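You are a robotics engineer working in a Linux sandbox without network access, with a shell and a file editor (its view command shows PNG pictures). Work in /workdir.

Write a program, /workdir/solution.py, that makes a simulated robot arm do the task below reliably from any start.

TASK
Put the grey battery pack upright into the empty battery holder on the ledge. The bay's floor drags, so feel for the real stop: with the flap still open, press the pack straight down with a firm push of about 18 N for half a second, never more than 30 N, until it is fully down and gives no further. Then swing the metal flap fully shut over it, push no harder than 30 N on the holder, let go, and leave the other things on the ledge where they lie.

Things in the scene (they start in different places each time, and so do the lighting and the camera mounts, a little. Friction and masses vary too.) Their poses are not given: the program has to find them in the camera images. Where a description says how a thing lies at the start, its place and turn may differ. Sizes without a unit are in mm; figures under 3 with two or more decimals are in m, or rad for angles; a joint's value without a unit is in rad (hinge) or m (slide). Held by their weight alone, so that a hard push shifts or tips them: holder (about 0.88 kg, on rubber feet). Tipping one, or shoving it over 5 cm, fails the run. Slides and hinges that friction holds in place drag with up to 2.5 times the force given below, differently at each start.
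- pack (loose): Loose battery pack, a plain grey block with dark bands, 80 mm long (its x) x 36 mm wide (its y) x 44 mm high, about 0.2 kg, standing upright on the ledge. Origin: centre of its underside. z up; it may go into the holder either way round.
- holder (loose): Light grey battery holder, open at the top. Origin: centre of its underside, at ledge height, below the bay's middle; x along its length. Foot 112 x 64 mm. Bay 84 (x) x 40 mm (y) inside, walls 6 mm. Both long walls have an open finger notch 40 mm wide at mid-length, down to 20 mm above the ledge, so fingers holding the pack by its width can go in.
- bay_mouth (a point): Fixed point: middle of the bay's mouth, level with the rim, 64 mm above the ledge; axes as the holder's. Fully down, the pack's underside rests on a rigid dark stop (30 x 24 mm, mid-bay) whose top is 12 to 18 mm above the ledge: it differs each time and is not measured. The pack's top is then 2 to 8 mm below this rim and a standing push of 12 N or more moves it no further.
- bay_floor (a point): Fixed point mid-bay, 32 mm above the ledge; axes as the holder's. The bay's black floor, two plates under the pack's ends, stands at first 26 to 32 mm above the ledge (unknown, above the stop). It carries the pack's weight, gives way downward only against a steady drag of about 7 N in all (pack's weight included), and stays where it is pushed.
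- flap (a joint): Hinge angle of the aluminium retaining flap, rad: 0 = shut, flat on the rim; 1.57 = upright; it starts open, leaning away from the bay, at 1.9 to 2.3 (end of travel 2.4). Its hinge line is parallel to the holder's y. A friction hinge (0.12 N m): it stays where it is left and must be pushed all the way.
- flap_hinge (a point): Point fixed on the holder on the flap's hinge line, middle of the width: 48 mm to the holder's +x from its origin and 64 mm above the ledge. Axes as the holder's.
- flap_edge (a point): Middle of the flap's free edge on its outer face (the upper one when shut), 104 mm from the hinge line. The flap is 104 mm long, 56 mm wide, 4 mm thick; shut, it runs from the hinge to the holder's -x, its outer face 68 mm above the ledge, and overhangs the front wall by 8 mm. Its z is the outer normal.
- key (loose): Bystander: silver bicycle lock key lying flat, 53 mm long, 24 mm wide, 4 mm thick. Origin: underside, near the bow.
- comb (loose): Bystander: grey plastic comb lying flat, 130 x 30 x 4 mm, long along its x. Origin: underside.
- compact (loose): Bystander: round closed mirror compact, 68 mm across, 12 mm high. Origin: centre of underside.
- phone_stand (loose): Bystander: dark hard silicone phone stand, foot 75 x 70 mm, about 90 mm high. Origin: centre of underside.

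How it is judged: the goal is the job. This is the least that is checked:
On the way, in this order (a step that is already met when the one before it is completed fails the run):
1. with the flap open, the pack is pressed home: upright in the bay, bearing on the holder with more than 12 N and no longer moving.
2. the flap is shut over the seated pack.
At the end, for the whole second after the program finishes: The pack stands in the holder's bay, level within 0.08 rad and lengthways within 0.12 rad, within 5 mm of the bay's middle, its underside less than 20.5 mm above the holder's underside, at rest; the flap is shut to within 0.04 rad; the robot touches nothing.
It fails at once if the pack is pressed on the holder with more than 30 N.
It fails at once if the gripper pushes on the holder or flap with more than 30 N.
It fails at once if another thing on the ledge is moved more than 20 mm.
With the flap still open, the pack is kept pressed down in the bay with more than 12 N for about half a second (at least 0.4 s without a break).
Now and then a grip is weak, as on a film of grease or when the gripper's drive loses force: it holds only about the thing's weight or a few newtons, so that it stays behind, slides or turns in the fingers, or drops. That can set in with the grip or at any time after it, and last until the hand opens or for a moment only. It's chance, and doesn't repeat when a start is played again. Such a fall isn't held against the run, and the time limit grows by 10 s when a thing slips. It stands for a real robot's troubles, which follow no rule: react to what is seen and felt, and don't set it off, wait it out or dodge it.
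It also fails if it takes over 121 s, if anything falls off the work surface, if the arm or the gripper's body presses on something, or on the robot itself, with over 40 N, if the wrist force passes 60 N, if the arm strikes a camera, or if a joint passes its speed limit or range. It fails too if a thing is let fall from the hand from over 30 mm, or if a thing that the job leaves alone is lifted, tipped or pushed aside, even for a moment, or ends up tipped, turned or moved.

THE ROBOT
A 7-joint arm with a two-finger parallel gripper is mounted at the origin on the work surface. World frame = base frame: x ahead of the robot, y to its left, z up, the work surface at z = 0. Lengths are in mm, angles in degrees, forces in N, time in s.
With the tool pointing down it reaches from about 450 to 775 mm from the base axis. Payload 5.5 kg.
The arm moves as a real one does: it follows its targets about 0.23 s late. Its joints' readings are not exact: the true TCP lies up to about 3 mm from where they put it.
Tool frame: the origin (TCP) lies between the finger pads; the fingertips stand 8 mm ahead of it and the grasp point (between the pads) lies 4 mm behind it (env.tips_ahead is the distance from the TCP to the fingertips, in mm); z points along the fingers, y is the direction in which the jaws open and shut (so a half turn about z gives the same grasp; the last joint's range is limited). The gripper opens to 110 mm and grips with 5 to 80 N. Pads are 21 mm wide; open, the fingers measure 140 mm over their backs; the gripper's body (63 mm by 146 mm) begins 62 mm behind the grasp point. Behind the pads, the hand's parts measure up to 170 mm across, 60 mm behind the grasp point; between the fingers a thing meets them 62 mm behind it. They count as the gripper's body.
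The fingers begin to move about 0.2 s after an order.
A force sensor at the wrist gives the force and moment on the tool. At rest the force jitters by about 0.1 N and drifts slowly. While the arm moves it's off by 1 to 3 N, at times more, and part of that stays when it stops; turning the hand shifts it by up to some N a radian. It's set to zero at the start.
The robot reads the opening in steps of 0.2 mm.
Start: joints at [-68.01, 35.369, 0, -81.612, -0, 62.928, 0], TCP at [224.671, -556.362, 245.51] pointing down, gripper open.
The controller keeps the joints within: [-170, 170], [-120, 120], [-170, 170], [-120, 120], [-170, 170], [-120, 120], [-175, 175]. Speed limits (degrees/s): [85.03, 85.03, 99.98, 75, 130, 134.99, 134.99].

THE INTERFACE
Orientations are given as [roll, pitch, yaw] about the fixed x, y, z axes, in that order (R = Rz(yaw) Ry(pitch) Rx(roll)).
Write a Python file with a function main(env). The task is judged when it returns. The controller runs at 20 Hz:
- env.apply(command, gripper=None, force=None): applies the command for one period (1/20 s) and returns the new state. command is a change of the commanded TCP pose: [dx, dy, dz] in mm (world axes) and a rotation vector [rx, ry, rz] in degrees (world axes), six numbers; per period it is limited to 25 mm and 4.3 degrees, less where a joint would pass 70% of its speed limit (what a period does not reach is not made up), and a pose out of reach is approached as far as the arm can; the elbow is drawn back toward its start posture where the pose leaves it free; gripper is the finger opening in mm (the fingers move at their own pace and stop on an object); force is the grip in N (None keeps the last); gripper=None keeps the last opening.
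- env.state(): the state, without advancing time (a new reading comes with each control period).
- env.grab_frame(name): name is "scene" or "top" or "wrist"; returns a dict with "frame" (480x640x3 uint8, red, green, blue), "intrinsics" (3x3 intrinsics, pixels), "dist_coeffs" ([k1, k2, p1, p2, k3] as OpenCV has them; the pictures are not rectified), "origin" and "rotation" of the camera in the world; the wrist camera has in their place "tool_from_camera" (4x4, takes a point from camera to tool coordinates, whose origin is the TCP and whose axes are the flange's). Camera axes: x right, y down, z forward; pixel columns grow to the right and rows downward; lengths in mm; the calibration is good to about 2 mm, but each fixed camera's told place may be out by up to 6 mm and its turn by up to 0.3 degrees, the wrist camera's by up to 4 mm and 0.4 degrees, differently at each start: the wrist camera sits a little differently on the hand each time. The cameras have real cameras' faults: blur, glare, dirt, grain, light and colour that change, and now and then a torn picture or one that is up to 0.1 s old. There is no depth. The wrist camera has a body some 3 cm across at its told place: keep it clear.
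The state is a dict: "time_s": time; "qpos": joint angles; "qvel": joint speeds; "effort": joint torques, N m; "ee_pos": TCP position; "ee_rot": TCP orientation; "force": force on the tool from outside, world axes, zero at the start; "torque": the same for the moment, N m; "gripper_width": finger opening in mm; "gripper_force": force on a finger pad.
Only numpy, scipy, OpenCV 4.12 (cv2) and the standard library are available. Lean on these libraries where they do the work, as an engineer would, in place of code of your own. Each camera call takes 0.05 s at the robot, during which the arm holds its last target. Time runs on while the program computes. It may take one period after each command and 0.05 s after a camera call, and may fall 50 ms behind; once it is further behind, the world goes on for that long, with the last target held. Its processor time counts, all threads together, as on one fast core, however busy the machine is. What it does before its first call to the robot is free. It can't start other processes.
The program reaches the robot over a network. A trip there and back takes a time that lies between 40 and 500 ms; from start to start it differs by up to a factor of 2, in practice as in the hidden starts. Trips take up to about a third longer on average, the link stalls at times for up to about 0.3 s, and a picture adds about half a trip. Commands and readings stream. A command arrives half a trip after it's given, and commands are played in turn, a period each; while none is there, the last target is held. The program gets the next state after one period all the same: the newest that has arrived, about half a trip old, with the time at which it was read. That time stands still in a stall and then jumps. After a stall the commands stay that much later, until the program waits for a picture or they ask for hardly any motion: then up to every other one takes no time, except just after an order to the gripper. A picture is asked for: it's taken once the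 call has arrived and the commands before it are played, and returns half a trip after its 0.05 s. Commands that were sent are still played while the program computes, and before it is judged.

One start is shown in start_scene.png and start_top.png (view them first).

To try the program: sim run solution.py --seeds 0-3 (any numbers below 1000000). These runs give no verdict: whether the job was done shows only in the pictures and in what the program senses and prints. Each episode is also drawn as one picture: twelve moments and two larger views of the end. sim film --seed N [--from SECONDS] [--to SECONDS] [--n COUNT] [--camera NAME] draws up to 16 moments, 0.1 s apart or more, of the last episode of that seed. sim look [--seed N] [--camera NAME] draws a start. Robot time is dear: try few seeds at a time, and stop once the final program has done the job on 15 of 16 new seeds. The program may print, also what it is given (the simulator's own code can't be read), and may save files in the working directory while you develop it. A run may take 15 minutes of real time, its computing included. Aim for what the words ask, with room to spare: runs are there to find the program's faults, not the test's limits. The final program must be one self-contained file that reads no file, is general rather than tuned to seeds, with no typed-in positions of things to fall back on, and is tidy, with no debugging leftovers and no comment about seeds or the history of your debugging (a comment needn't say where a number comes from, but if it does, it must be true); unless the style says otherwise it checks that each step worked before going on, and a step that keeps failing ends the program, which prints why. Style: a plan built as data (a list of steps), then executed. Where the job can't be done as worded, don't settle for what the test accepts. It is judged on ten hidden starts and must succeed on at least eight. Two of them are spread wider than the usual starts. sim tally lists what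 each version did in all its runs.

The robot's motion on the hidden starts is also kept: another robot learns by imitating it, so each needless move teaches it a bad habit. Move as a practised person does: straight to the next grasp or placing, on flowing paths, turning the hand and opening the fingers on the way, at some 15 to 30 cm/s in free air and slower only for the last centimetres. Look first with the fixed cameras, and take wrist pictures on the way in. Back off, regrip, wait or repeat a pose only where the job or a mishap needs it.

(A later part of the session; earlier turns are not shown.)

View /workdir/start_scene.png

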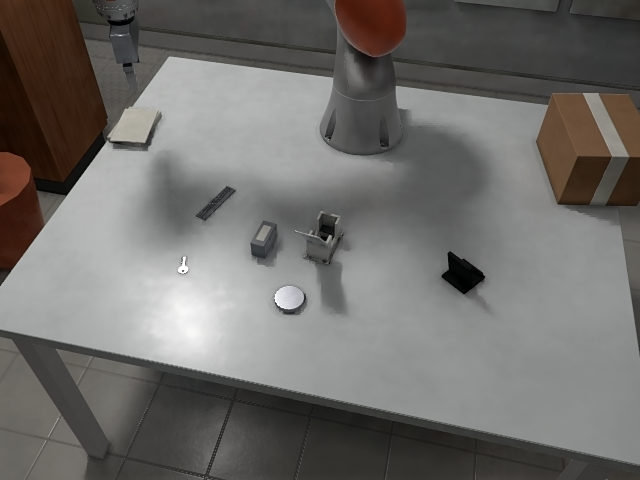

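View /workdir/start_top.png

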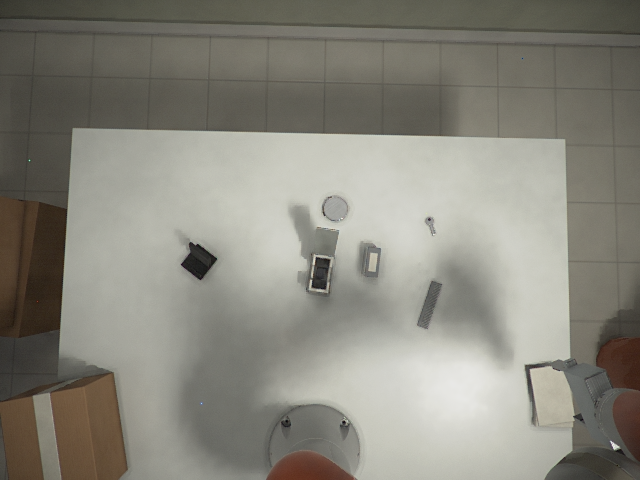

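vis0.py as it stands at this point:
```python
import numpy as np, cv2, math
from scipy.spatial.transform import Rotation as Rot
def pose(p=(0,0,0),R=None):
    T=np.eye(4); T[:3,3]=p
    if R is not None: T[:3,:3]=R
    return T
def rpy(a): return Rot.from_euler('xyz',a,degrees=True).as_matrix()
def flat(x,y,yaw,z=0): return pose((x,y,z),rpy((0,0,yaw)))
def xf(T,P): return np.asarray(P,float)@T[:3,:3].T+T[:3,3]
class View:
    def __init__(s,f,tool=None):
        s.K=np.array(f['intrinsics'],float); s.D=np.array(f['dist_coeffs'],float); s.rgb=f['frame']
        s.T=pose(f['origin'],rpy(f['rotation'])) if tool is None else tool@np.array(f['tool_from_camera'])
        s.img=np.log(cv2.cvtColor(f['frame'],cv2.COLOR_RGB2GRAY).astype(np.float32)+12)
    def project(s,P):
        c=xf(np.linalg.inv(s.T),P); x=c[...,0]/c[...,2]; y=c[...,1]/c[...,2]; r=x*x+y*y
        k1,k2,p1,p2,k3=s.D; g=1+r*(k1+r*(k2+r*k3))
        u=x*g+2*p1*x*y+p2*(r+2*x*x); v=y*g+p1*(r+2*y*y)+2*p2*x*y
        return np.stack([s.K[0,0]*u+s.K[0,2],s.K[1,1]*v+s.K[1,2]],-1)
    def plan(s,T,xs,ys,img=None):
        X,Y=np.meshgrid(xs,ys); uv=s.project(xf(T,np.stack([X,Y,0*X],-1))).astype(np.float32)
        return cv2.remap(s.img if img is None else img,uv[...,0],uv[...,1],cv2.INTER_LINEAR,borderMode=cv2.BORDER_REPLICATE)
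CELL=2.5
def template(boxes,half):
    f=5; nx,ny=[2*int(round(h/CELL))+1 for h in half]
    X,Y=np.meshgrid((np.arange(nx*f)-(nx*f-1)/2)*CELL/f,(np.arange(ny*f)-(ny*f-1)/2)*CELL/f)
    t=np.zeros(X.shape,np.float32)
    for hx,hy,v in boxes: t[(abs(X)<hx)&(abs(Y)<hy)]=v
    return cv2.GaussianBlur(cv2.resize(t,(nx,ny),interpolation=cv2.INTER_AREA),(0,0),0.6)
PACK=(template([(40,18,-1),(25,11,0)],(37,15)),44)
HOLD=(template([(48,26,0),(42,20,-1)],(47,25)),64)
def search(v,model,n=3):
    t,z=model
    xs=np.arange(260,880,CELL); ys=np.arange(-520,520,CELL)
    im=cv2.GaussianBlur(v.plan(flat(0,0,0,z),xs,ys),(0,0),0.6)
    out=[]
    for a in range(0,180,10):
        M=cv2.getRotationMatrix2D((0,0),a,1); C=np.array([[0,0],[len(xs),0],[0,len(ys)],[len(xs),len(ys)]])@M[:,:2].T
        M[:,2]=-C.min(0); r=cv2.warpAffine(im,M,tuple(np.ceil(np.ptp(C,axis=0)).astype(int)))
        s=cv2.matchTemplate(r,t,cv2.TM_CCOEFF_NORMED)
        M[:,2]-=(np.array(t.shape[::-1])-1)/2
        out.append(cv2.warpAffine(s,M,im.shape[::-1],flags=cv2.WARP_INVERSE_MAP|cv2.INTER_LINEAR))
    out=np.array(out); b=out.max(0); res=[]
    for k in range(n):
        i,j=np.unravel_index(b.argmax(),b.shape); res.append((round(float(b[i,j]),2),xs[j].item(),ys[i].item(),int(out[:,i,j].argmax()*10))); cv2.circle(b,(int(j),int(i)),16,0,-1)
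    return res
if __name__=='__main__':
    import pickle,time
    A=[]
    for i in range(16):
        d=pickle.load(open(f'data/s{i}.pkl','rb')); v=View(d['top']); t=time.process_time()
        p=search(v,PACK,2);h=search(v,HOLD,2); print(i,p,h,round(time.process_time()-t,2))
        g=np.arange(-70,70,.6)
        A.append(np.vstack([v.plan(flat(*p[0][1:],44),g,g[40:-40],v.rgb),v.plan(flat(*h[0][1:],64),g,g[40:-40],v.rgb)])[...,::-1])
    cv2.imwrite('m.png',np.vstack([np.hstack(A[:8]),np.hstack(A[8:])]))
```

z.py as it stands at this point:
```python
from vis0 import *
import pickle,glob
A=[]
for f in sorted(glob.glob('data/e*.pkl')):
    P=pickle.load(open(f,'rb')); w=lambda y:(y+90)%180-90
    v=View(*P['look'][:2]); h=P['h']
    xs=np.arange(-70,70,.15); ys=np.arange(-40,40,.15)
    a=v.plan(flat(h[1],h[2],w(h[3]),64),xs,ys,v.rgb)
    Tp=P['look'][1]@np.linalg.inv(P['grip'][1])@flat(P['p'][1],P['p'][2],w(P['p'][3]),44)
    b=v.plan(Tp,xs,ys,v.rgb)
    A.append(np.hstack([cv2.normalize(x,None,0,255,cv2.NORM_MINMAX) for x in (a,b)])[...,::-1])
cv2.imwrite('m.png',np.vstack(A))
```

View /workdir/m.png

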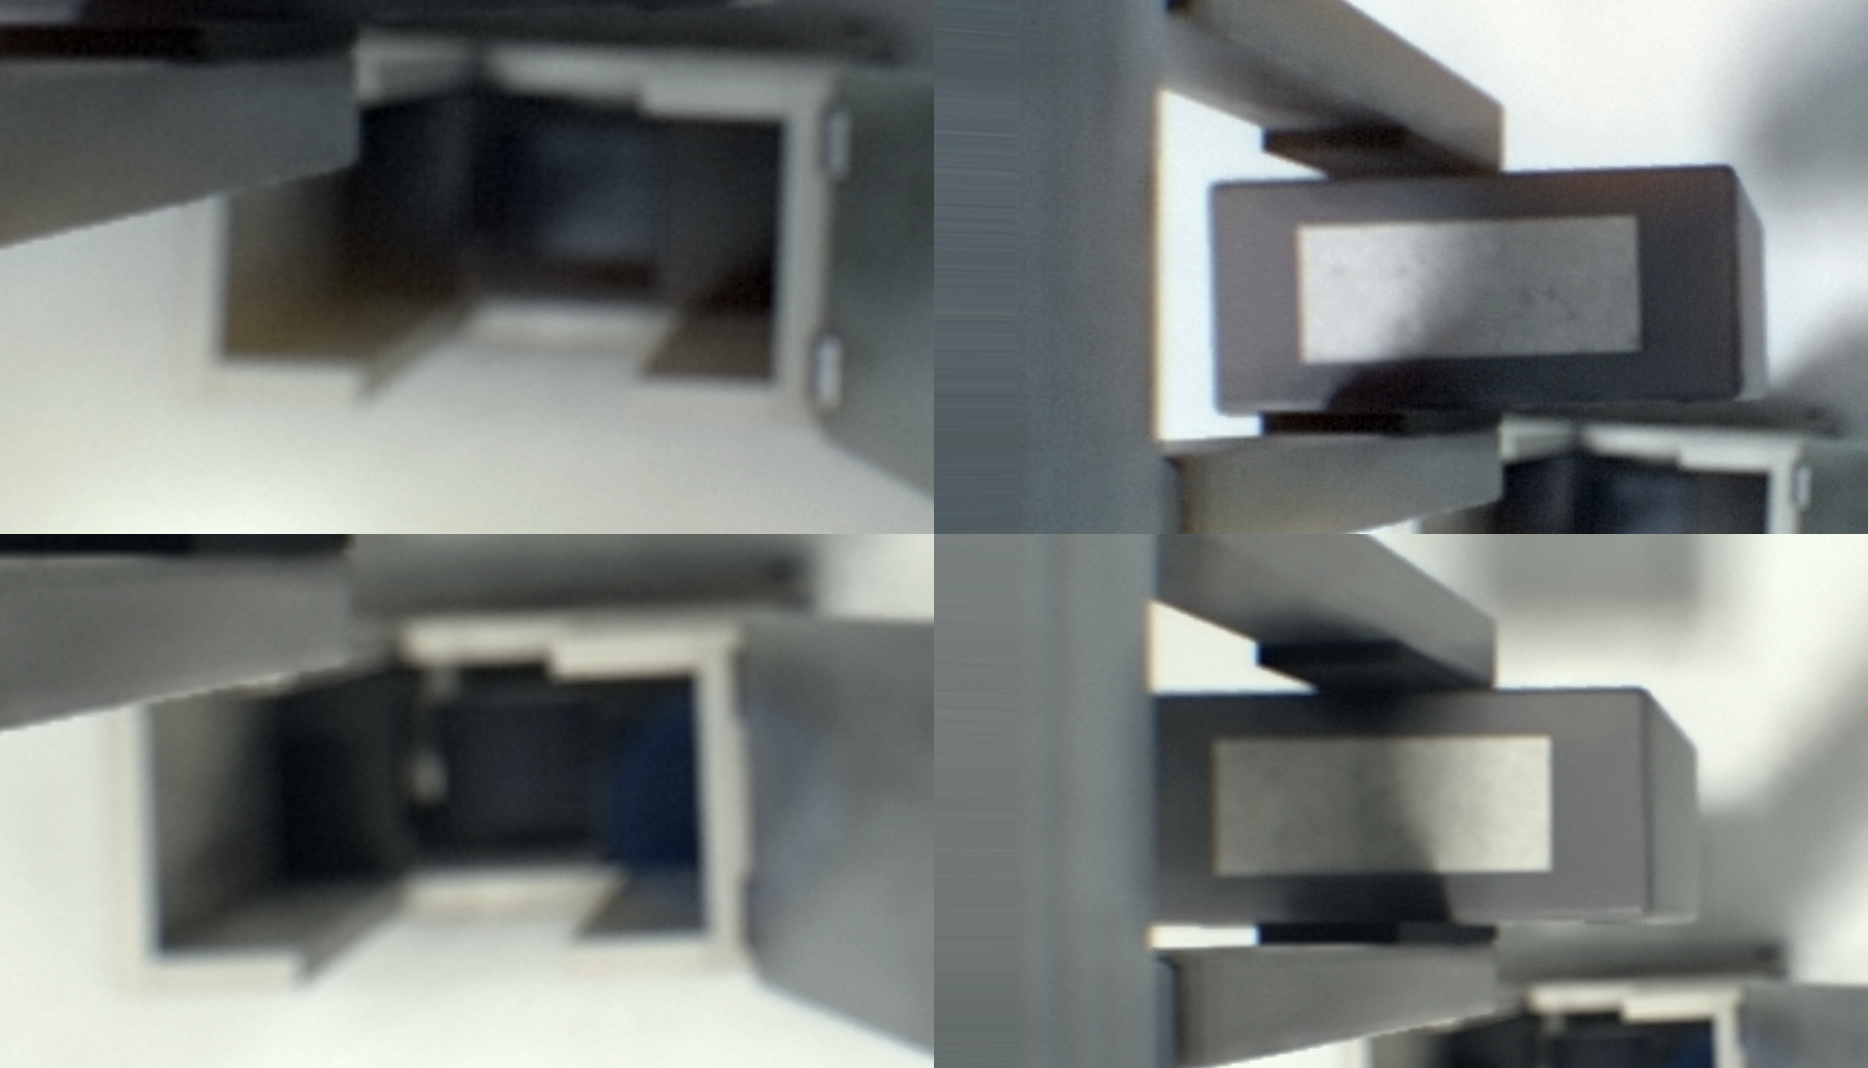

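```bash
cd /workdir; (sed '/^if __name__/,$d' vis0.py; cat mot0.py; cat <<'E'
def main(env):
    a=Arm(env); top=env.grab_frame('top'); v=View(top)
    p=search(v,PACK,1)[0]; w=lambda y:(y+90)%180-90
    py=w(p[3]); L=0; print(p)
    a.go([p[1],p[2],120,py,L],g=70); a.go([p[1],p[2],40,py,L],100); a.hold(8); print('rest',a.s['force'].round(1)); a.hold(16,20,8)
    o=[]
    for i in range(50):
        a.step(a.q+[0,0,-.1,0,0]); o.append(round(float(a.s['force'][2]),1))
    a.hold(10); print(o[::3],a.s['force'].round(1),a.s['ee_pos'][2]-a.q[2],a.s['gripper_width'],a.s['gripper_force'])
    a.hold(8,60); a.go([p[1],p[2],200,py,L],200)
    az=math.atan2(p[2],p[1]); c,s=math.cos(az),math.sin(az)
    for r in (405,395,385):
        a.go([r*c,r*s,200,py,0],150); a.hold(16); print(r,a.s['ee_pos'].round(1),np.hypot(*a.s['ee_pos'][:2]).round(1),a.s['ee_rot'].round(1),a.s['qpos'].round(1))
E
) > ex2.py; sim run ex2.py --seeds 3-5
```

```text
seed 3: ran (15.37 s, 0.11 s of it while the program computed)
  peaks (forces smoothed over 0.04 s; joint_speed as a share of its limit): {'wrist_N': 18.11, 'joint_speed': 0.52}
  printed:
    (0.97, 572.5, -270.0, 20)
    rest [-0.2  0.3 -0.4]
    [1.1, 0.9, 1.4, 7.6, 13.7, 16.6, 16.6, 16.1, 16.3, 16.6, 16.0, 16.4, 16.5, 16.7, 16.5, 16.4, 16.3] [-2.1  2.8 17.7] 0.6379853290108102 36.064 8.007244169712067
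    405 [ 366.5 -172.8  200. ] 405.2 [-180.   -0. -160.] [ -26.1   17.3    1.  -118.2   -0.4   44.5  -44.9]
    395 [ 357.8 -168.8  200.3] 395.7 [-180.    0. -160.] [ -26.    16.2    0.9 -119.7   -0.4   44.   -44.9]
    385 [ 356.4 -168.1  203.1] 394.0 [ 180.   -0. -160.] [ -26.    15.8    0.9 -119.8   -0.3   44.5  -44.9]
seed 4: ran (15.89 s, 0.08 s of it while the program computed)
  peaks (forces smoothed over 0.04 s; joint_speed as a share of its limit): {'wrist_N': 16.47, 'joint_speed': 0.52}
  printed:
    (0.92, 612.5, -202.5, 40)
    rest [ 1.3  0.2 -1.2]
    [0.9, 0.8, 0.6, 0.7, 4.5, 11.0, 15.2, 15.1, 15.2, 15.3, 15.1, 14.9, 15.3, 15.1, 15.0, 14.9, 14.9] [-0.8  2.2 14.7] 0.7670235824471661 36.064 8.003141954541206
    405 [ 385.2 -127.4  200. ] 405.7 [-180.   -0. -140.] [ -19.2   17.4    1.  -118.1   -0.4   44.5  -57.9]
    395 [ 375.6 -124.2  200.3] 395.6 [-180.    0. -140.] [ -19.    16.2    0.8 -119.7   -0.3   44.   -58. ]
    385 [ 374.1 -123.7  203.1] 394.0 [ 179.9   -0.  -140. ] [ -19.    15.8    0.8 -119.8   -0.3   44.5  -58. ]
seed 5: ran (14.7 s, 0.12 s of it while the program computed)
  peaks (forces smoothed over 0.04 s; joint_speed as a share of its limit): {'wrist_N': 15.2, 'joint_speed': 0.41}
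  printed:
    (0.97, 465.0, -212.5, 40)
    rest [ 0.6 -1.5  0. ]
    [2.6, 2.6, 2.4, 6.0, 13.2, 13.0, 13.6, 13.6, 13.3, 13.5, 13.1, 13.1, 13.2, 13.3, 13.5, 13.6, 13.4] [-1.6  0.4 13.7] 0.4223005937689166 36.064 8.000523447990417
    405 [ 369.3 -168.8  200.1] 406.0 [-180.   -0. -140.] [ -26.6   17.4    2.3 -118.1   -1.    44.5  -63.7]
    395 [ 359.8 -164.4  200.2] 395.6 [-180.    0. -140.] [ -26.3   16.2    2.  -119.7   -0.8   44.   -63.8]
    385 [ 358.4 -163.8  203.1] 394.0 [ 179.9   -0.  -140. ] [ -26.3   15.8    2.  -119.8   -0.8   44.5  -63.9]
seed 3 drawn, picture: /workdir/pics/film_23_3.png
seed 4 drawn, picture: /workdir/pics/film_23_4.png
seed 5 drawn, picture: /workdir/pics/film_23_5.png
3 run
```

```bash
cd /workdir; cat > solution.py <<'E'
"""Put the battery pack into its holder, press it home and shut the flap.

Lengths are in mm, forces in N and angles in degrees, except the flap's angle (rad).
A hand pose is [x, y, z, heading, lean]: the TCP, the bearing of the side that carries the
wrist camera, and how far the top of the hand leans toward that side.
"""
import math
from collections import Counter, namedtuple

import cv2
import numpy as np
from scipy.optimize import least_squares
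from scipy.spatial.transform import Rotation

cv2.setNumThreads(1)

# The things.
PACK_TOP = 44.0
RIM = 64.0
STOP_LOW, STOP_HIGH = 12.0, 18.0
FLOOR_HIGH = 32.0
HINGE = np.array([48.0, 0.0, RIM])
FLAP_LENGTH, FLAP_THICKNESS = 104.0, 4.0

# The robot.
DT = 0.05
SHOULDER_Z, UPPER_ARM, FOREARM, WRIST_TO_TCP = 360.0, 420.0, 400.0, 275.5
SPAN_MIN, SPAN_MAX = 414.0, 780.0            # shoulder to wrist
JOINT_SPEEDS = 0.6 * np.array([85.0, 85.0, 75.0, 135.0])   # joints 1, 2, 4 and 7
HAND_DOWN = np.diag([-1.0, 1.0, -1.0])
CAMERA_IN_HAND = np.array([-82.0, 18.5, -130.0])
FINGER_HALF = 10.5

# How the job is done.
FAST, NEAR, ACCELERATION = 280.0, 100.0, 700.0
GRASP_Z = 37.0                # TCP above the pack's underside
LOOK_Z, CARRY_Z = 120.0, 135.0
GRASP_LEAN, SWEEP_LEAN = -6.0, 12.0
CAMERA_ROOM = 25.0            # from the wrist camera's centre to the flap
OPEN, RELEASED, CLAMPED, FIST = 68.0, 50.0, 24.0, 3.0
FIRM_GRIP = 45.0
LIGHT_GRIP = 10.0             # lets the pack slide, under 30 N, if it should catch the rim
PUSH, FLAP_PUSH = 18.0, 9.0
STIFFNESS = 40.0              # N/mm, upper estimate for the arm pressing down


class Mishap(Exception):
    """A step did not work; `kind` selects the recovery steps."""

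    def __init__(self, kind, why):
        super().__init__(why)
        self.kind = kind


# ---------------------------------------------------------------- geometry

def frame(position=(0, 0, 0), rpy=(0, 0, 0)):
    T = np.eye(4)
    T[:3, :3] = Rotation.from_euler("xyz", rpy, degrees=True).as_matrix()
    T[:3, 3] = position
    return T


def carry(T, points):
    return np.asarray(points, float) @ T[:3, :3].T + T[:3, 3]


def wrap(angle, period=360.0):
    return (angle + period / 2) % period - period / 2


def thing_frame(pose):
    """Frame of [x, y, z, yaw, pitch], the form shared by things and the hand."""
    return frame(pose[:3], (0, pose[4], pose[3]))


def hand_frame(pose):
    T = thing_frame(pose)
    T[:3, :3] = T[:3, :3] @ HAND_DOWN
    return T


def pose_of(T):
    _, pitch, yaw = Rotation.from_matrix(T[:3, :3]).as_euler("xyz", degrees=True)
    return np.r_[T[:3, 3], yaw, pitch]


def flap_frame(holder, angle):
    """Origin on the hinge, -x along the flap, z its outer normal."""
    return thing_frame(holder) @ frame(HINGE, (0, math.degrees(angle), 0))


def wrist_from_shoulder(poses):
    heading, lean = np.radians(poses[..., 3]), np.radians(poses[..., 4])
    up = np.stack([np.sin(lean) * np.cos(heading), np.sin(lean) * np.sin(heading), np.cos(lean)], -1)
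    return poses[..., :3] + WRIST_TO_TCP * up - [0, 0, SHOULDER_Z]


def main_joints(poses):
    """Joints 1, 2, 4 and 7, near enough to pace a path."""
    w = wrist_from_shoulder(poses)
    span = np.linalg.norm(w, axis=-1)
    elbow = np.arccos(np.clip((span ** 2 - UPPER_ARM ** 2 - FOREARM ** 2) / (2 * UPPER_ARM * FOREARM), -1, 1))
    shoulder = np.arccos(w[..., 2] / span) - np.arctan2(FOREARM * np.sin(elbow), UPPER_ARM + FOREARM * np.cos(elbow))
    base = np.arctan2(w[..., 1], w[..., 0])
    return np.degrees(np.stack([base, shoulder, elbow, base - np.radians(poses[..., 3])], -1))


def reachable_lean(poses, wish, margin=0.0):
    """The lean nearest to `wish` at which all the poses are within reach."""
    leans = wish + np.arange(-30, 30.01, 0.25)
    trial = np.repeat(np.atleast_2d(poses)[None].astype(float), len(leans), 0)
    trial[..., 4] = leans[:, None]
    span = np.linalg.norm(wrist_from_shoulder(trial), axis=-1)
    excess = np.maximum(SPAN_MIN + margin - span, span - SPAN_MAX).clip(0).max(1)
    return leans[np.argmin(abs(leans - wish) + 10 * excess)]


def camera_room(pose, holder, flap):
    """Distance from the wrist camera's centre to the flap."""
    p = carry(np.linalg.inv(flap_frame(holder, flap)) @ hand_frame(pose), CAMERA_IN_HAND)
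    return np.linalg.norm(p - np.clip(p, [-FLAP_LENGTH, -28, 0], [0, 28, FLAP_THICKNESS]))


# ---------------------------------------------------------------- vision

Edges = namedtuple("Edges", "points along bright signed")


def edges(*segments):
    """Sample (start, end, toward the brighter side, is that side known) every 2 mm or so."""
    rows = []
    for start, end, bright, signed in segments:
        start, end = np.array(start, float), np.array(end, float)
        length = np.linalg.norm(end - start)
        for p in np.linspace(start, end, int(length / 2) + 1):
            rows.append((p, (end - start) / length, bright, signed))
    return Edges(*map(np.array, zip(*rows)))


def rectangle(hx, hy, z, signed, corner=2.0):
    """The sides of a level rectangle, brighter inside."""
    return [side for s in (-1, 1) for side in (
        ((s * hx, corner - hy, z), (s * hx, hy - corner, z), (-s, 0, 0), signed),
        ((corner - hx, s * hy, z), (hx - corner, s * hy, z), (0, -s, 0), signed))]


def flap_edges(z):
    return edges(*[((-100, y, z), (-12, y, z), (0, 1, 0), False) for y in (-28, 28)],
                 ((-FLAP_LENGTH, -25, z), (-FLAP_LENGTH, 25, z), (1, 0, 0), False))


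LABEL_HALF = (25.6, 10.3)
LABEL_EDGES = edges(*rectangle(*LABEL_HALF, PACK_TOP, True))
BAY_EDGES = edges(*[side for s in (-1, 1) for side in (
    ((s * 42, -17, RIM), (s * 42, 17, RIM), (s, 0, 0), True),
    ((23, s * 20, RIM), (39, s * 20, RIM), (0, s, 0), True),
    ((-39, s * 20, RIM), (-23, s * 20, RIM), (0, s, 0), True))])
FLAP_INSIDE, FLAP_OUTSIDE = flap_edges(0.0), flap_edges(FLAP_THICKNESS)

CELL = 2.5    # mm per pixel of the plan view that is searched


def template(half, inner, inner_shade):
    """Plan view of a rectangle with a lighter (+1) or darker (-1) one inside it."""
    x, y = (np.abs(np.arange(-round(h / CELL), round(h / CELL) + 1)) * CELL for h in half)
    cover = np.outer(np.clip((inner[1] - y) / CELL + 0.5, 0, 1), np.clip((inner[0] - x) / CELL + 0.5, 0, 1))
    return cv2.GaussianBlur((inner_shade * cover).astype(np.float32), (0, 0), 0.6)


PACK_TEMPLATE = template((37, 15), LABEL_HALF, 1)
BAY_TEMPLATE = template((47, 25), (42, 20), -1)


class View:
    """One picture, with the means to find models of the things in it."""

    def __init__(self, shot, tool=None):
        self.K = np.array(shot["intrinsics"], float)
        self.distortion = np.array(shot["dist_coeffs"], float)
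        self.tool = tool
        self.camera = (frame(shot["origin"], shot["rotation"]) if tool is None
                       else tool @ np.array(shot["tool_from_camera"]))
        self.from_world = np.linalg.inv(self.camera)
        self.grey = cv2.cvtColor(shot["frame"], cv2.COLOR_RGB2GRAY).astype(np.float32)
        smooth = cv2.GaussianBlur(self.grey, (0, 0), 0.7 if tool is None else 1.3)
        level = cv2.GaussianBlur(self.grey, (0, 0), 8) + 10
        # Gradient as a share of the local brightness per pixel.
        self.gradient = np.dstack([cv2.Sobel(smooth, -1, dx, 1 - dx, scale=1 / 8) / level for dx in (1, 0)])
        self.clear_edge = 0.05 if tool is None else 0.02

    def project(self, points):
        c = carry(self.from_world, points)
        x, y = c[..., 0] / c[..., 2], c[..., 1] / c[..., 2]
        r = np.minimum(x * x + y * y, 1.5)
        k1, k2, p1, p2, k3 = self.distortion
        radial = 1 + r * (k1 + r * (k2 + r * k3))
        u = x * radial + 2 * p1 * x * y + p2 * (r + 2 * x * x)
        v = y * radial + 2 * p2 * x * y + p1 * (r + 2 * y * y)
        return np.stack([self.K[0, 0] * u + self.K[0, 2], self.K[1, 1] * v + self.K[1, 2]], -1)

    def hide(self, T, low, high):
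        """Ignore the part of the picture that a box covers."""
        corners = np.stack(np.meshgrid(*zip(low, high)), -1).reshape(-1, 3)
        cv2.fillConvexPoly(self.gradient, cv2.convexHull(self.project(carry(T, corners)).astype(np.int32)), (0, 0))

    def candidates(self, pattern, height, count, xs=(250, 850), ys=(-520, 520)):
        """Best matches of a template at a height, as (correlation, pose)."""
        xs, ys = np.arange(*xs, CELL), np.arange(*ys, CELL)
        pixels = self.project(np.stack(np.broadcast_arrays(xs[None], ys[:, None], height), -1)).astype(np.float32)
        blur = 0.6 if self.tool is None else 2.0
        plan = cv2.remap(np.log(cv2.GaussianBlur(self.grey, (0, 0), blur) + 12), pixels, None,
                         cv2.INTER_LINEAR, borderMode=cv2.BORDER_REPLICATE)
        corners = np.array([[0, 0], [len(xs), 0], [0, len(ys)], [len(xs), len(ys)]])
        yaws, scores = range(-90, 90, 10), []
        for yaw in yaws:
            M = cv2.getRotationMatrix2D((0, 0), yaw, 1)
            turned = corners @ M[:, :2].T
            M[:, 2] = -turned.min(0)
            size = tuple(np.ceil(np.ptp(turned, axis=0)).astype(int))
            score = cv2.matchTemplate(cv2.warpAffine(plan, M, size), pattern, cv2.TM_CCOEFF_NORMED)
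            M[:, 2] -= (np.array(pattern.shape[::-1]) - 1) / 2
            scores.append(cv2.warpAffine(score, M, plan.shape[::-1], flags=cv2.WARP_INVERSE_MAP | cv2.INTER_LINEAR))
        best, found = np.max(scores, 0), []
        for _ in range(count):
            _, peak, _, (j, i) = cv2.minMaxLoc(best)
            found.append((peak, np.array([xs[j], ys[i], 0, yaws[np.argmax([s[i, j] for s in scores])], 0.0])))
            cv2.circle(best, (j, i), 14, -1, -1)
        return found

    def place(self, model, T):
        """Pixels of a model's edge points, and their normals toward the brighter side."""
        pixels, along, bright = self.project(carry(T, model.points + np.array(
            [0 * model.along, model.along, model.bright])))
        normals = (along - pixels)[:, ::-1] * [1, -1]
        normals *= np.sign((normals * (bright - pixels)).sum(1) + 1e-9)[:, None]
        return pixels, normals / np.linalg.norm(normals, axis=1, keepdims=True)

    def strength(self, model, pixels, normals):
        """Edge strength at pixels[trial, point]; 1 is a clear edge."""
        g = cv2.remap(self.gradient, pixels.astype(np.float32), None, cv2.INTER_LINEAR)
        across = g[..., 0] * normals[:, 0] + g[..., 1] * normals[:, 1]
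        along = g[..., 0] * normals[:, 1] - g[..., 1] * normals[:, 0]
        return (np.where(model.signed, across, abs(across)) - 0.5 * abs(along)) / self.clear_edge

    def support(self, model, T, slack=1.0):
        """The share of a model's edges that the picture shows."""
        pixels, normals = self.place(model, T)
        shifts = np.linspace(-slack, slack, 5)[:, None, None]
        return float(self.strength(model, pixels + shifts * normals, normals).max(0).clip(0, 1).mean())

    def search(self, model, pose, reach, turns):
        """Slide and turn a model in its level plane to where its edges fit best."""
        centre = carry(thing_frame(pose), model.points.mean(0))
        pixels_per_mm = self.project(centre + np.eye(3)[:2]) - self.project(centre)
        step = (1.0 if self.tool is None else 2.5) / np.linalg.norm(pixels_per_mm[0])
        moves = np.stack(np.meshgrid(*[np.arange(-reach, reach + step, step)] * 2), -1).reshape(-1, 2)
        trials = []
        for turn in turns:
            pixels, normals = self.place(model, thing_frame(pose + [0, 0, 0, turn, 0]))
            strength = self.strength(model, pixels + (moves @ pixels_per_mm)[:, None], normals)
            score = np.sqrt(strength.clip(0, 4)).mean(1)
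            trials.append((score.max(), pose + [*moves[score.argmax()], 0, turn, 0]))
        return max(trials, key=lambda trial: trial[0])[1]

    def fit(self, model, pose, z=0.0, z_spread=0.01, pitch_spread=0.01):
        """Refine a pose by least squares on the nearest edges; returns it and its support."""
        prior = np.r_[pose[:2], z, pose[3:]]
        spread = np.array([30, 30, z_spread, 30, pitch_spread])
        for reach in (2.0, 1.5) if self.tool is None else (6.0, 4.0, 3.0):
            pixels, normals = self.place(model, thing_frame(pose))
            shifts = np.arange(-reach, reach + 0.1, 0.25)
            profile = self.strength(model, pixels + shifts[:, None, None] * normals, normals)
            crest = (profile - 0.7 * profile.max(0)).clip(0)
            targets = pixels + (shifts @ crest / (crest.sum(0) + 1e-9))[:, None] * normals
            weight = np.sqrt(profile.max(0).clip(0, 1))

            def residuals(p):
                miss = ((self.project(carry(thing_frame(p), model.points)) - targets) * normals).sum(1)
                return np.r_[weight * miss / (1 + miss ** 2) ** 0.25, 2 * (p - prior) / spread]

            pose = least_squares(residuals, pose, method="lm", xtol=1e-5, ftol=1e-4).x
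        return pose, self.support(model, thing_frame(pose))

    def flap_angle(self, holder, angles):
        """The flap angle that fits best, and its support."""
        scores = []
        for angle in angles:
            T = flap_frame(holder, angle)
            outside = carry(np.linalg.inv(T), self.camera[:3, 3])[2] > 0
            scores.append(self.support(FLAP_OUTSIDE if outside else FLAP_INSIDE, T, 0.5 if self.tool is None else 3))
        top = (np.array(scores) - max(scores) + 0.03).clip(0) * (abs(angles - angles[np.argmax(scores)]) < 0.1)
        return float(top @ angles / top.sum()), max(scores)


OPEN_ANGLES = np.arange(1.7, 2.42, 0.02)


def find_holder(view):
    """The dark bay in a light rim that has a flap at one end: (pose, flap angle), or None."""
    found = []
    for match, pose in view.candidates(BAY_TEMPLATE, RIM, 4):
        pose, rim = view.fit(BAY_EDGES, view.search(BAY_EDGES, pose, 7, range(-9, 10, 3)))
        for turn in (0, 180):
            turned = np.r_[pose[:3], wrap(pose[3] + turn), 0]
            flap, seen = view.flap_angle(turned, OPEN_ANGLES)
            if rim > 0.6:
                found.append((match + rim + seen, turned, flap))
    return max(found, key=lambda f: f[0])[1:] if found else None


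def find_pack(view, **window):
    """The light label on the pack's darker top, standing on the ledge, or None."""
    match, pose = view.candidates(PACK_TEMPLATE, PACK_TOP, 1, **window)[0]
    pose, seen = view.fit(LABEL_EDGES, view.search(LABEL_EDGES, pose, 4, range(-8, 9, 2)))
    return pose if match > 0.8 and seen > 0.5 else None


# ---------------------------------------------------------------- motion

Via = namedtuple("Via", "pose speed blend", defaults=(FAST, 0.0))
METRIC = np.array([1, 1, 1, 2.5, 2.5])     # mm that a degree counts for along a path


def trajectory(start, vias):
    """One pose per period along the vias, with rounded corners and bounded speeds."""
    corners = np.array([start] + [via.pose for via in vias], float)
    lengths = np.linalg.norm(np.diff(corners, axis=0) * METRIC, axis=1) + 1e-9
    blends = [min(via.blend, 0.5 * a, 0.5 * b) for via, a, b in zip(vias, lengths, lengths[1:])] + [0.0]
    path, limit = [corners[0]], [0.0]
    for i, via in enumerate(vias):
        corner = corners[i + 1]
        entry = corner + (corners[i] - corner) * blends[i] / lengths[i]
        n = int(np.linalg.norm((entry - path[-1]) * METRIC) * 2)
        path += list(np.linspace(path[-1], entry, n + 1)[1:])
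        limit += [via.speed] * n
        if blends[i]:
            leave = corner + (corners[i + 2] - corner) * blends[i] / lengths[i + 1]
            for u in np.linspace(0, 1, int(2 * blends[i]) + 2)[1:]:
                path.append((1 - u) ** 2 * entry + 2 * u * (1 - u) * corner + u * u * leave)
                limit.append((1 - u) * via.speed + u * vias[i + 1].speed)
    if len(path) < 4:
        return corners[-1:]
    path[-1] = corners[-1]
    path, speed = np.array(path), np.array(limit)
    steps = np.diff(path, axis=0) * METRIC
    ds = np.linalg.norm(steps, axis=1) + 1e-9
    bend = np.linalg.norm(np.diff(steps / ds[:, None], axis=0), axis=1) / ds[1:]
    rates = np.c_[abs(np.diff(main_joints(path), axis=0)) / JOINT_SPEEDS,
                  np.linalg.norm(np.diff(path[:, 3:], axis=0), axis=1) / 78.0]
    speed[1:] = np.minimum(speed[1:], ds / (rates.max(1) + 1e-9))
    speed[1:-1] = np.minimum(speed[1:-1], np.sqrt(1.5 * ACCELERATION / (bend + 1e-9)))
    speed[-1] = 0
    for i in range(1, len(speed)):
        speed[i] = min(speed[i], math.sqrt(speed[i - 1] ** 2 + 2 * ACCELERATION * ds[i - 1]))
    for i in range(len(speed) - 2, -1, -1):
        speed[i] = min(speed[i], math.sqrt(speed[i + 1] ** 2 + 2 * ACCELERATION * ds[i]))
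    times = np.r_[0, np.cumsum(2 * ds / (speed[1:] + speed[:-1]))]
    ticks = np.linspace(0, times[-1], math.ceil(times[-1] / DT) + 1)[1:]
    return np.stack([np.interp(ticks, times, column) for column in path.T], 1)


class Arm:
    """Streams poses to the robot and keeps the commanded pose and the newest readings."""

    def __init__(self, env):
        self.env = env
        self.state = env.state()
        self.order = {}
        self.adopt_measured_pose()

    def adopt_measured_pose(self):
        self.target = self.tool
        self.pose = pose_of(self.target @ np.diag([-1.0, 1.0, -1.0, 1.0]))

    @property
    def tool(self):
        return frame(self.state["ee_pos"], self.state["ee_rot"])

    @property
    def z(self):
        return self.state["ee_pos"][2]

    @property
    def force(self):
        return np.array(self.state["force"])

    @property
    def lag(self):
        return np.linalg.norm(self.state["ee_pos"] - self.pose[:3])

    def grip(self, opening, force=None):
        """Order the fingers; the order goes out with the next period."""
        self.order = {"gripper": opening, "force": force}

    def step(self, pose):
        target = hand_frame(pose)
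        turn = Rotation.from_matrix(target[:3, :3] @ self.target[:3, :3].T).as_rotvec(degrees=True)
        self.state = self.env.apply(np.r_[target[:3, 3] - self.target[:3, 3], turn], **self.order)
        self.pose, self.target, self.order = np.array(pose, float), target, {}

    def hold(self, seconds, until=lambda: False):
        for _ in range(round(seconds / DT)):
            if until():
                return True
            self.step(self.pose)
        return until()

    def move(self, *vias, watch=lambda: None):
        """Follow the vias; `watch` runs every period. On a mishap the arm brakes."""
        for pose in trajectory(self.pose, vias):
            velocity = pose - self.pose
            self.step(pose)
            try:
                watch()
            except Mishap:
                if np.linalg.norm(velocity) > NEAR * DT:
                    for share in (0.75, 0.5, 0.25):
                        self.step(self.pose + share * velocity)
                raise

    def look(self, camera, settle=0.0):
        self.hold(settle)
        shot = self.env.grab_frame(camera)
        self.state = self.env.state()
        return View(shot, self.tool if camera == "wrist" else None)

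    def creep(self, rest, push, peak, lowest, dwell):
        """Feel downward for a rigid stop and bear on it with `push` for `dwell` seconds.

        Readings come late, so the target is kept only so far ahead of the measured height
        that a stop met at once would give `peak`. Returns False on passing `lowest`.
        """
        self.hold(2.0, until=self.stillness(0.2, 0.08))
        load = max(self.force[2] - rest, 0.0)
        sag = self.z - self.pose[2]
        push = max(push, min(load + 4.0, peak - 3.0))
        deadline = self.state["time_s"] + 45
        while self.z > lowest and self.state["time_s"] < deadline:
            if self.force[2] - rest < (load + push) / 2:
                z = min(self.pose[2], self.z - sag - (peak - load) / STIFFNESS)
                self.step(self.at_height(max(z, self.pose[2] - 3.0 * DT)))
            elif self.bear(rest, push, dwell):
                return True
        return False

    def bear(self, rest, push, dwell):
        """Trim the push once; True if it then stands for `dwell` without anything giving way."""
        self.hold(1.5, until=self.stillness(0.15, 0.08, 0.7))
        error = push - (self.force[2] - rest)
        if abs(error) > 1.5:
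            self.step(self.at_height(self.pose[2] - error / STIFFNESS))
            self.hold(0.5)
            if error > 0:
                return False
        start, z = self.state["time_s"], self.z
        while self.state["time_s"] < start + dwell:
            self.step(self.pose)
            if self.force[2] - rest < push - 3.0 or self.z < z - 0.15:
                return False
        return True

    def stillness(self, seconds, height, force=math.inf):
        """A test of whether height and force have stayed within bounds for `seconds`."""
        history = []

        def still():
            now = self.state["time_s"]
            history.append((now, self.z, self.force[2]))
            older = [h for h in history if h[0] <= now - seconds]
            return bool(older) and abs(older[-1][1] - self.z) < height and abs(older[-1][2] - self.force[2]) < force
        return still

    def at_height(self, z):
        return np.r_[self.pose[:2], z, self.pose[3:]]


# ---------------------------------------------------------------- the job

class Job:
    """The steps of the plan, and what they have learnt about the scene."""

    def __init__(self, env):
        self.arm = Arm(env)
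        self.tips = env.tips_ahead
        self.holder = self.flap = self.pack = None
        self.grasp = None          # hand pose in which the pack is taken
        self.held = None           # the pack's frame in the tool's
        self.seated = False

    def by_holder(self, x, y, z, lean=0.0):
        """Hand pose in the holder's frame, camera on the flap's side."""
        return np.r_[carry(thing_frame(self.holder), (x, y, z)), self.holder[3], lean]

    def in_reach(self, pose):
        return np.r_[pose[:4], reachable_lean(pose, pose[4], 3.0)]

    def holding(self):
        return 32 < self.arm.state["gripper_width"] < 40

    def check_held(self):
        if not self.holding():
            raise Mishap("lost", "the pack has left the fingers")

    def plan_grasp(self):
        """Lean so that in the bay the camera clears the flap; of the two ways round, turn least."""
        lean = reachable_lean([self.by_holder(0, 0, z) for z in (50, 85, 110)], GRASP_LEAN, 4.0)
        options = []
        for heading in wrap(self.pack[3], 180) + np.array([-180, 0, 180]):
            pose = np.r_[self.pack[:2], GRASP_Z, heading, lean]
            pose[4] = reachable_lean(pose, lean)
            turning = abs(heading - self.arm.pose[3]) + 1.2 * abs(heading - self.holder[3])
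            barred = abs(main_joints(pose)[3]) > 165 or camera_room(pose, self.holder, self.flap) < 40
            options.append((1000 * barred + 30 * abs(pose[4] - lean) + turning, pose))
        self.grasp = min(options, key=lambda option: option[0])[1]

    def survey(self):
        top = self.arm.look("top")
        found, self.pack = find_holder(top), find_pack(top)
        if found is None or self.pack is None:
            raise Mishap("again", "the top camera does not show both the holder and the pack")
        self.holder, self.flap = found

    def approach_pack(self):
        self.plan_grasp()
        self.arm.grip(OPEN)
        self.arm.move(Via(self.in_reach(np.r_[self.grasp[:2], LOOK_Z, self.grasp[3:]])))

    def sight_pack(self):
        x, y = self.pack[:2]
        pack = find_pack(self.arm.look("wrist", 0.2), xs=(x - 75, x + 75), ys=(y - 75, y + 75))
        if pack is None:
            raise Mishap("again", "the wrist camera does not show the pack")
        self.holder[:2] += pack[:2] - self.pack[:2]     # the top camera's error is common to both
        self.pack = pack
        self.plan_grasp()

    def take_pack(self):
        arm = self.arm
        arm.move(Via(self.grasp + [0, 0, 35, 0, 0], FAST, 20), Via(self.grasp, NEAR))
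        arm.hold(0.1)
        arm.grip(CLAMPED, FIRM_GRIP)
        if not arm.hold(1.5, until=lambda: self.holding() and arm.state["gripper_force"] > 1):
            raise Mishap("lost", "the fingers did not close on the pack")
        self.held = np.linalg.inv(hand_frame(self.grasp)) @ frame((*self.grasp[:2], 0), (0, 0, self.grasp[3]))

    def carry_pack(self):
        """Bring the pack beside the holder, where the camera sees both it and the bay."""
        x, y, _ = carry(np.linalg.inv(thing_frame(self.holder)), self.arm.pose[:3])
        side = 1 if y > 0 else -1
        vias = [Via(self.in_reach(self.arm.at_height(CARRY_Z - 10)), FAST, 50)]
        if abs(y) < 110 and x > 40:
            vias.append(Via(self.in_reach(self.by_holder(x, side * 110, CARRY_Z, self.grasp[4])), FAST, 40))
        vias.append(Via(self.in_reach(self.by_holder(0, 10 + side * 80, CARRY_Z, self.grasp[4]))))
        self.arm.move(*vias, watch=self.check_held)

    def sight_bay(self):
        """Measure pack and bay in one picture, so that the camera's own errors cancel."""
        view = self.arm.look("wrist", 0.4)
        self.check_held()
        expected = pose_of(view.tool @ self.held)
        pack, seen = view.fit(LABEL_EDGES, view.search(LABEL_EDGES, expected, 12, [0]), expected[2], 6.0, 6.0)
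        view.hide(thing_frame(pack), (-42, -20, 0), (42, 20, PACK_TOP))
        view.hide(view.tool, (-13, -36, -70), (13, 36, 10))
        holder, rim = view.fit(BAY_EDGES, view.search(BAY_EDGES, self.holder, 16, range(-6, 7, 2)), 0.0, 6.0)
        flap, flap_seen = view.flap_angle(holder, OPEN_ANGLES)
        print("pack", (pack - expected).round(2), round(seen, 2), "holder", holder.round(2), (holder - self.holder).round(1), round(rim, 2), "flap", round(self.flap, 2), round(flap, 2), round(flap_seen, 2))
        if seen < 0.6 or rim < 0.5:
            raise Mishap("again", "the wrist camera does not show the pack and the bay")
        if flap_seen > 0.4:
            self.flap = flap
        # Keep the measured offset of the bay from the pack, and the pack where the hand took it.
        self.holder = np.r_[holder[:2] - (pack - expected)[:2], 0, holder[3] - (pack - expected)[3], 0]

    def over_bay(self, underside):
        """Hand pose that holds the pack upright over the bay's middle."""
        T = thing_frame(self.holder) @ frame((0, 0, underside)) @ np.linalg.inv(self.held)
        return pose_of(T @ np.diag([-1.0, 1.0, -1.0, 1.0]))

    def insert_pack(self):
        arm = self.arm
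        arm.grip(CLAMPED, LIGHT_GRIP)
        above = self.over_bay(0)[2]
        free = []

        def watch():
            self.check_held()
            underside = arm.z - above
            if FLOOR_HIGH + 6 < underside < RIM - 8:
                free.append(arm.force[2])
            if underside > FLOOR_HIGH + 8 and arm.force[2] > 5:
                raise Mishap("blocked", "the pack caught on the holder")
            if arm.pose[2] - above < FLOOR_HIGH + 3 and arm.state["gripper_force"] < 2 * LIGHT_GRIP and not self.firm:
                self.firm = True
                arm.grip(CLAMPED, FIRM_GRIP)

        self.firm = False
        arm.move(Via(self.over_bay(CARRY_Z - GRASP_Z - 6), 200, 18), Via(self.over_bay(RIM + 4), NEAR),
                 Via(self.over_bay(FLOOR_HIGH + 2), 50), Via(self.over_bay(STOP_HIGH + 2.5), 20), watch=watch)
        self.rest = np.median(free)

    def press_pack(self):
        arm = self.arm
        self.seated = arm.creep(self.rest, PUSH, 25.0, self.over_bay(STOP_LOW - 3)[2], 0.5)
        print("seated", self.seated, "underside", round(arm.z - self.over_bay(0)[2], 2), "force", (arm.force - [0, 0, self.rest]).round(1), "room", round(camera_room(arm.pose, self.holder, self.flap)), "lean", arm.pose[4].round(1))
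        if not self.seated:
            raise Mishap("unseated", "no stop was felt")

    def release_pack(self):
        arm = self.arm
        arm.grip(RELEASED)
        if not arm.hold(1.5, until=lambda: arm.state["gripper_width"] > 40):
            raise Mishap("again", "the fingers did not open")

    def on_flap(self, angle, gap, lean):
        """Hand pose with the fingers `gap` off the flap's outer face, near its free edge.

        While the flap leans back further than the fingers, their side bears on its edge;
        after that their tips bear on its face.
        """
        tilt = math.radians(lean)
        up, out = np.array([math.sin(tilt), 0, math.cos(tilt)]), np.array([math.cos(tilt), 0, -math.sin(tilt)])
        along, normal = np.array([-math.cos(angle), 0, math.sin(angle)]), np.array([math.sin(angle), 0, math.cos(angle)])
        overlap = np.interp(angle, (0, 2.4), (18, 12))
        edge = HINGE + FLAP_LENGTH * along + (FLAP_THICKNESS + gap) * normal
        corner = edge - overlap * (up if angle > math.pi / 2 + tilt else along)
        corner += normal * 2 * FINGER_HALF * max(0.0, math.sin(tilt - angle))
        return self.by_holder(*(corner + FINGER_HALF * out + self.tips * up), lean)

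    def swing_flap(self):
        arm = self.arm
        angles = np.linspace(min(self.flap + 0.16, 2.5), 0.04, 24)
        lean = reachable_lean([self.on_flap(a, 0, SWEEP_LEAN) for a in angles], SWEEP_LEAN, 5.0)
        arc = [self.on_flap(a, 0, lean) for a in angles]
        edge = carry(frame(HINGE, (0, math.degrees(self.flap), 0)), (-FLAP_LENGTH, 0, 0))
        behind = carry(np.linalg.inv(thing_frame(self.holder)), arc[0][:3])[0]
        over = edge[2] + self.tips + 18
        rest = []

        def watch():
            if arm.pose[2] > 100 and not rest:
                arm.grip(FIST, LIGHT_GRIP)
                rest.append(0)
            if arm.z > 100 and np.linalg.norm(arm.force) > 18:
                raise Mishap("flap", "the flap does not give way")

        arm.move(Via(self.in_reach(arm.at_height(100)), FAST, 25),
                 Via(self.in_reach(self.by_holder(edge[0] - 35, 0, over, lean / 2)), FAST, 25),
                 Via(self.by_holder(behind + 8, 0, over, lean), FAST, 20),
                 *[Via(pose, 90 if i < 3 else 160, 10) for i, pose in enumerate(arc[:-2])],
                 Via(arc[-2], NEAR, 5), Via(self.on_flap(0, 2.5, lean), 40), watch=watch)
        self.shut = self.on_flap(0, 0, lean)

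    def press_flap(self):
        arm = self.arm
        ok = arm.creep(0.0, FLAP_PUSH, 22.0, self.shut[2] - 4, 0.1)
        print("flap", ok, round(arm.z - self.shut[2], 2), arm.force.round(1), "lean", self.shut[4])
        if not ok:
            raise Mishap("flap", "the flap was not felt to shut")

    def withdraw(self):
        self.arm.move(Via(self.in_reach(self.arm.at_height(CARRY_Z))))

    def check_flap(self):
        pass


Step = namedtuple("Step", "name action")

PLAN = [
    Step("find the pack and the holder", Job.survey),
    Step("go to the pack", Job.approach_pack),
    Step("sight the pack", Job.sight_pack),
    Step("take the pack", Job.take_pack),
    Step("carry the pack to the holder", Job.carry_pack),
    Step("sight the bay", Job.sight_bay),
    Step("lower the pack into the bay", Job.insert_pack),
    Step("press the pack home", Job.press_pack),
    Step("let go of the pack", Job.release_pack),
    Step("swing the flap over", Job.swing_flap),
    Step("press the flap shut", Job.press_flap),
    Step("withdraw", Job.withdraw),
    Step("check the flap", Job.check_flap),
]


def main(env):
    job = Job(env)
    for step in PLAN:
        try:
            step.action(job)
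        except Mishap as mishap:
            print(f"Giving up at '{step.name}': {mishap}")
            return
E
cat > wrap.py <<'E'

# ---- dev wrapper
import pickle as _pk, traceback as _tb
_main=main
class _Env:
    def __init__(s,e): s.e=e; s.tips_ahead=e.tips_ahead; s.log=[]; s.pics=[]; s.cmd=np.array(e.state()['ee_pos']); s.name=''; s.job=None
    def state(s): return s.e.state()
    def apply(s,c,gripper=None,force=None):
        gripper,force=_fault(s,gripper,force)
        st=s.e.apply(c,gripper=gripper,force=force); s.cmd=s.cmd+c[:3]; s.log.append((s.name,s.cmd,st)); return st
    def grab_frame(s,n):
        f=s.e.grab_frame(n); j=s.job
        s.pics.append((s.name,n,f,s.e.state(),{k:(v.copy() if hasattr(v,'copy') else v) for k,v in vars(j).items() if k!='arm'} if j else {})); return f
def _fault(s,g,f): return g,f
def _trace(fn,name):
    def g(job,*a,**k):
        e=job.arm.env; e.name=name; e.job=job; e.marks.append(f"{name}@{e.state()['time_s']:.1f}"); return fn(job,*a,**k)
    return g
def main(env):
    e=_Env(env); e.marks=[]
    for L in [PLAN]+[r for r in globals().get('RECOVERY',{}).values()]:
        for i,st in enumerate(L):
            if hasattr(st,'action') and st.action.__name__!='g': L[i]=st._replace(action=_trace(st.action,st.action.__name__))
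    try: _main(e)
    except Exception: print(_tb.format_exc())
    print(' '.join(e.marks))
    if DEVPIC: e.name='end'; e.grab_frame('wrist'); e.grab_frame('scene')
    k=int(e.pics[0][2]['origin'][0]*1000); print('id',k)
    _pk.dump(dict(log=e.log,pics=e.pics),open(f'data/r{k}.pkl','wb'))
DEVPIC=True
E
cat > dev.sh <<'E'
#!/bin/bash
cat solution.py wrap.py $2 > dev.py; sim run dev.py --seeds $1 | tee data/last.txt | grep -v '^  printed'
python3 - <<'P'
import re,os
seed=None
for l in open('data/last.txt'):
    m=re.match(r'seed (\d+):',l)
    if m: seed=m[1]
    m=re.match(r'\s+id (\d+)',l)
    if m: os.rename(f'data/r{m[1]}.pkl',f'data/run{seed}.pkl')
P
E
chmod +x dev.sh
cat > t1.py <<'E'
from solution import *
import pickle,time,glob
for i in range(16):
    d=pickle.load(open(f'data/s{i}.pkl','rb')); t=time.process_time(); v=View(d['top'])
    h=find_holder(v); p=find_pack(v); t=time.process_time()-t
    out=[]
    for m,pose in v.candidates(BAY_TEMPLATE,RIM,4):
        pose,rim=v.fit(BAY_EDGES,v.search(BAY_EDGES,pose,7,range(-9,10,3)))
        out.append('%.2f/%.2f/%.2f,%.2f'%(m,rim,*[v.flap_angle(pose+[0,0,0,a,0],OPEN_ANGLES)[1] for a in (0,180)]))
    c=v.candidates(PACK_TEMPLATE,PACK_TOP,2)
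    print(i,h[0][[0,1,3]].round(1),round(h[1],2),p[[0,1,3]].round(1),'%.2f %.2f %.2f'%(c[0][0],c[1][0],v.support(LABEL_EDGES,thing_frame(p))),out,round(t,2))
for f in sorted(glob.glob('data/e*.pkl')):
    P=pickle.load(open(f,'rb')); top=View(P['top']); H,fl=find_holder(top); p=find_pack(top)
    pw=find_pack(View(*P['pack'][:2]),xs=(p[0]-75,p[0]+75),ys=(p[1]-75,p[1]+75)); print(p.round(1),pw.round(1))
    v=View(*P['look'][:2]); e=pose_of(v.tool@np.linalg.inv(P['grip'][1])@frame((pw[0],pw[1],0),(0,0,wrap(P['p'][3],180))))
    pk,s=v.fit(LABEL_EDGES,v.search(LABEL_EDGES,e,12,[0]),e[2],6,6); print((pk-e).round(2),s)
    h,r=v.fit(BAY_EDGES,v.search(BAY_EDGES,H,16,range(-6,7,2)),0,6); print(H.round(1),h.round(1),r,fl,v.flap_angle(h,OPEN_ANGLES))
E
python3 t1.py
```

```text
0 [492.1 158.3 -13.9] 2.05 [ 590.5 -149.1  -50.9] 0.97 0.77 1.00 ['0.83/1.00/0.73,0.04', '0.72/0.74/0.06,0.31', '0.72/0.05/0.18,0.33', '0.72/0.76/0.34,0.03'] 1.36
1 [500.2  95.1  12.6] 2.25 [ 550.  -158.8  -30.7] 0.95 0.74 1.00 ['0.86/1.00/0.84,0.21', '0.71/0.59/0.32,0.07', '0.70/0.42/0.07,0.53', '0.68/0.74/0.08,0.57'] 0.44
2 [480.2  89.3 -11.6] 2.3 [ 604.8 -136.2  -58.7] 0.97 0.73 1.00 ['0.87/1.00/1.00,0.11', '0.70/0.68/0.09,0.36', '0.69/0.70/0.35,0.11', '0.67/0.80/0.57,0.07'] 0.51
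3 [412.4 113.1   2.5] 2.15 [ 573.3 -269.8   21.5] 0.97 0.71 1.00 ['0.85/1.00/1.00,0.10', '0.72/0.75/0.36,0.06', '0.71/0.75/0.16,0.32', '0.63/0.66/0.04,0.59'] 0.39
4 [496.4  23.4 -12.3] 1.74 [ 612.1 -201.4   44. ] 0.92 0.71 1.00 ['0.87/1.00/0.58,0.32', '0.72/0.73/0.05,0.34', '0.69/0.73/0.30,0.03', '0.68/0.62/0.04,0.09'] 0.53
5 [457.8 201.6  -6.4] 2.28 [ 464.3 -212.6   40.2] 0.97 0.77 1.00 ['0.82/1.00/0.93,0.05', '0.73/0.74/0.04,0.34', '0.72/0.74/0.33,0.06', '0.69/0.63/0.27,0.03'] 0.44
6 [428.1 163.3  -3.6] 2.15 [ 536.2 -172.5  -21.4] 0.97 0.66 1.00 ['0.80/1.00/0.83,0.07', '0.78/0.68/0.34,0.65', '0.72/0.71/0.11,0.32', '0.70/0.75/0.32,0.08'] 0.42
7 [369.4 214.   -7.7] 2.07 [ 533.2 -233.7  -29.7] 0.97 0.76 1.00 ['0.75/1.00/1.00,0.08', '0.71/0.74/0.33,0.04', '0.70/0.72/0.20,0.32', '0.65/0.75/0.12,0.23'] 0.41
8 [442.8 135.6   7.1] 1.95 [ 450.1 -242.5   17.8] 0.95 0.77 1.00 ['0.85/1.00/0.87,0.12', '0.72/0.72/0.05,0.45', '0.64/0.71/0.40,0.07', '0.62/0.73/0.34,0.18'] 0.46
9 [421.1 178.9   7.8] 2.29 [ 601.3 -227.1   46.7] 0.95 0.67 1.00 ['0.80/1.00/1.00,0.08', '0.71/0.68/0.10,0.33', '0.70/0.54/0.34,0.11', '0.68/0.75/0.26,0.14'] 0.42
10 [448.   27.  -10.1] 2.03 [ 448.2 -302.1   62. ] 0.97 0.73 1.00 ['0.89/1.00/0.74,0.04', '0.71/0.75/0.47,0.09', '0.71/0.73/0.05,0.29', '0.71/0.73/0.25,0.06'] 0.42
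11 [547.6 -23.8 -13.3] 2.24 [ 458.9 -246.4   51.3] 0.94 0.70 1.00 ['0.86/0.98/0.51,0.29', '0.68/0.51/0.04,0.27', '0.67/0.72/0.11,0.05', '0.66/0.48/0.27,0.02'] 0.4
12 [355.5 253.   -9.4] 2.29 [ 420.1 -294.7   56. ] 0.96 0.70 1.00 ['0.77/1.00/1.00,0.10', '0.71/0.64/0.53,0.05', '0.71/0.74/0.26,0.03', '0.68/0.76/0.20,0.40'] 0.39
13 [564.1  92.6  -7. ] 2.35 [ 484.  -140.2  -13.6] 0.96 0.65 1.00 ['0.86/1.00/0.94,0.28', '0.75/0.76/0.11,0.09', '0.72/0.69/0.09,0.30', '0.70/0.78/0.09,0.59'] 0.45
14 [495.6 -30.5  10.6] 1.93 [ 541.9 -257.4    8.8] 0.95 0.75 1.00 ['0.87/0.99/1.00,0.38', '0.71/0.69/0.27,0.05', '0.70/0.73/0.05,0.30', '0.69/0.70/0.36,0.10'] 0.41
15 [492.5 130.  -12.2] 2.24 [ 511.5 -215.4  -10.2] 0.94 0.76 1.00 ['0.85/1.00/1.00,0.47', '0.71/0.71/0.34,0.03', '0.69/0.60/0.07,0.32', '0.68/0.71/0.05,0.24'] 0.44
[ 550.  -158.8   -0.   -30.7    0. ] [ 557.7 -164.5    0.   -31.4    0. ]
[-1.59  5.14 -1.36 -2.04  0.32] 1.0
[500.2  95.1  -0.   12.6   0. ] [505.3  92.1  -1.5  12.5   0. ] 0.8066657649072985 2.2476073095297067 (2.189119246901294, 0.794659499359679)
[ 604.8 -136.2   -0.   -58.7    0. ] [ 599.7 -134.    -0.   -59.3   -0. ]
[ 0.41  4.43 -2.32 -0.62 -0.05] 1.0
[480.2  89.3  -0.  -11.6   0. ] [473.2  91.5  -3.2 -12.4  -0. ] 1.0 2.2991040755749 (2.2999767892684106, 0.997238631865523)
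```

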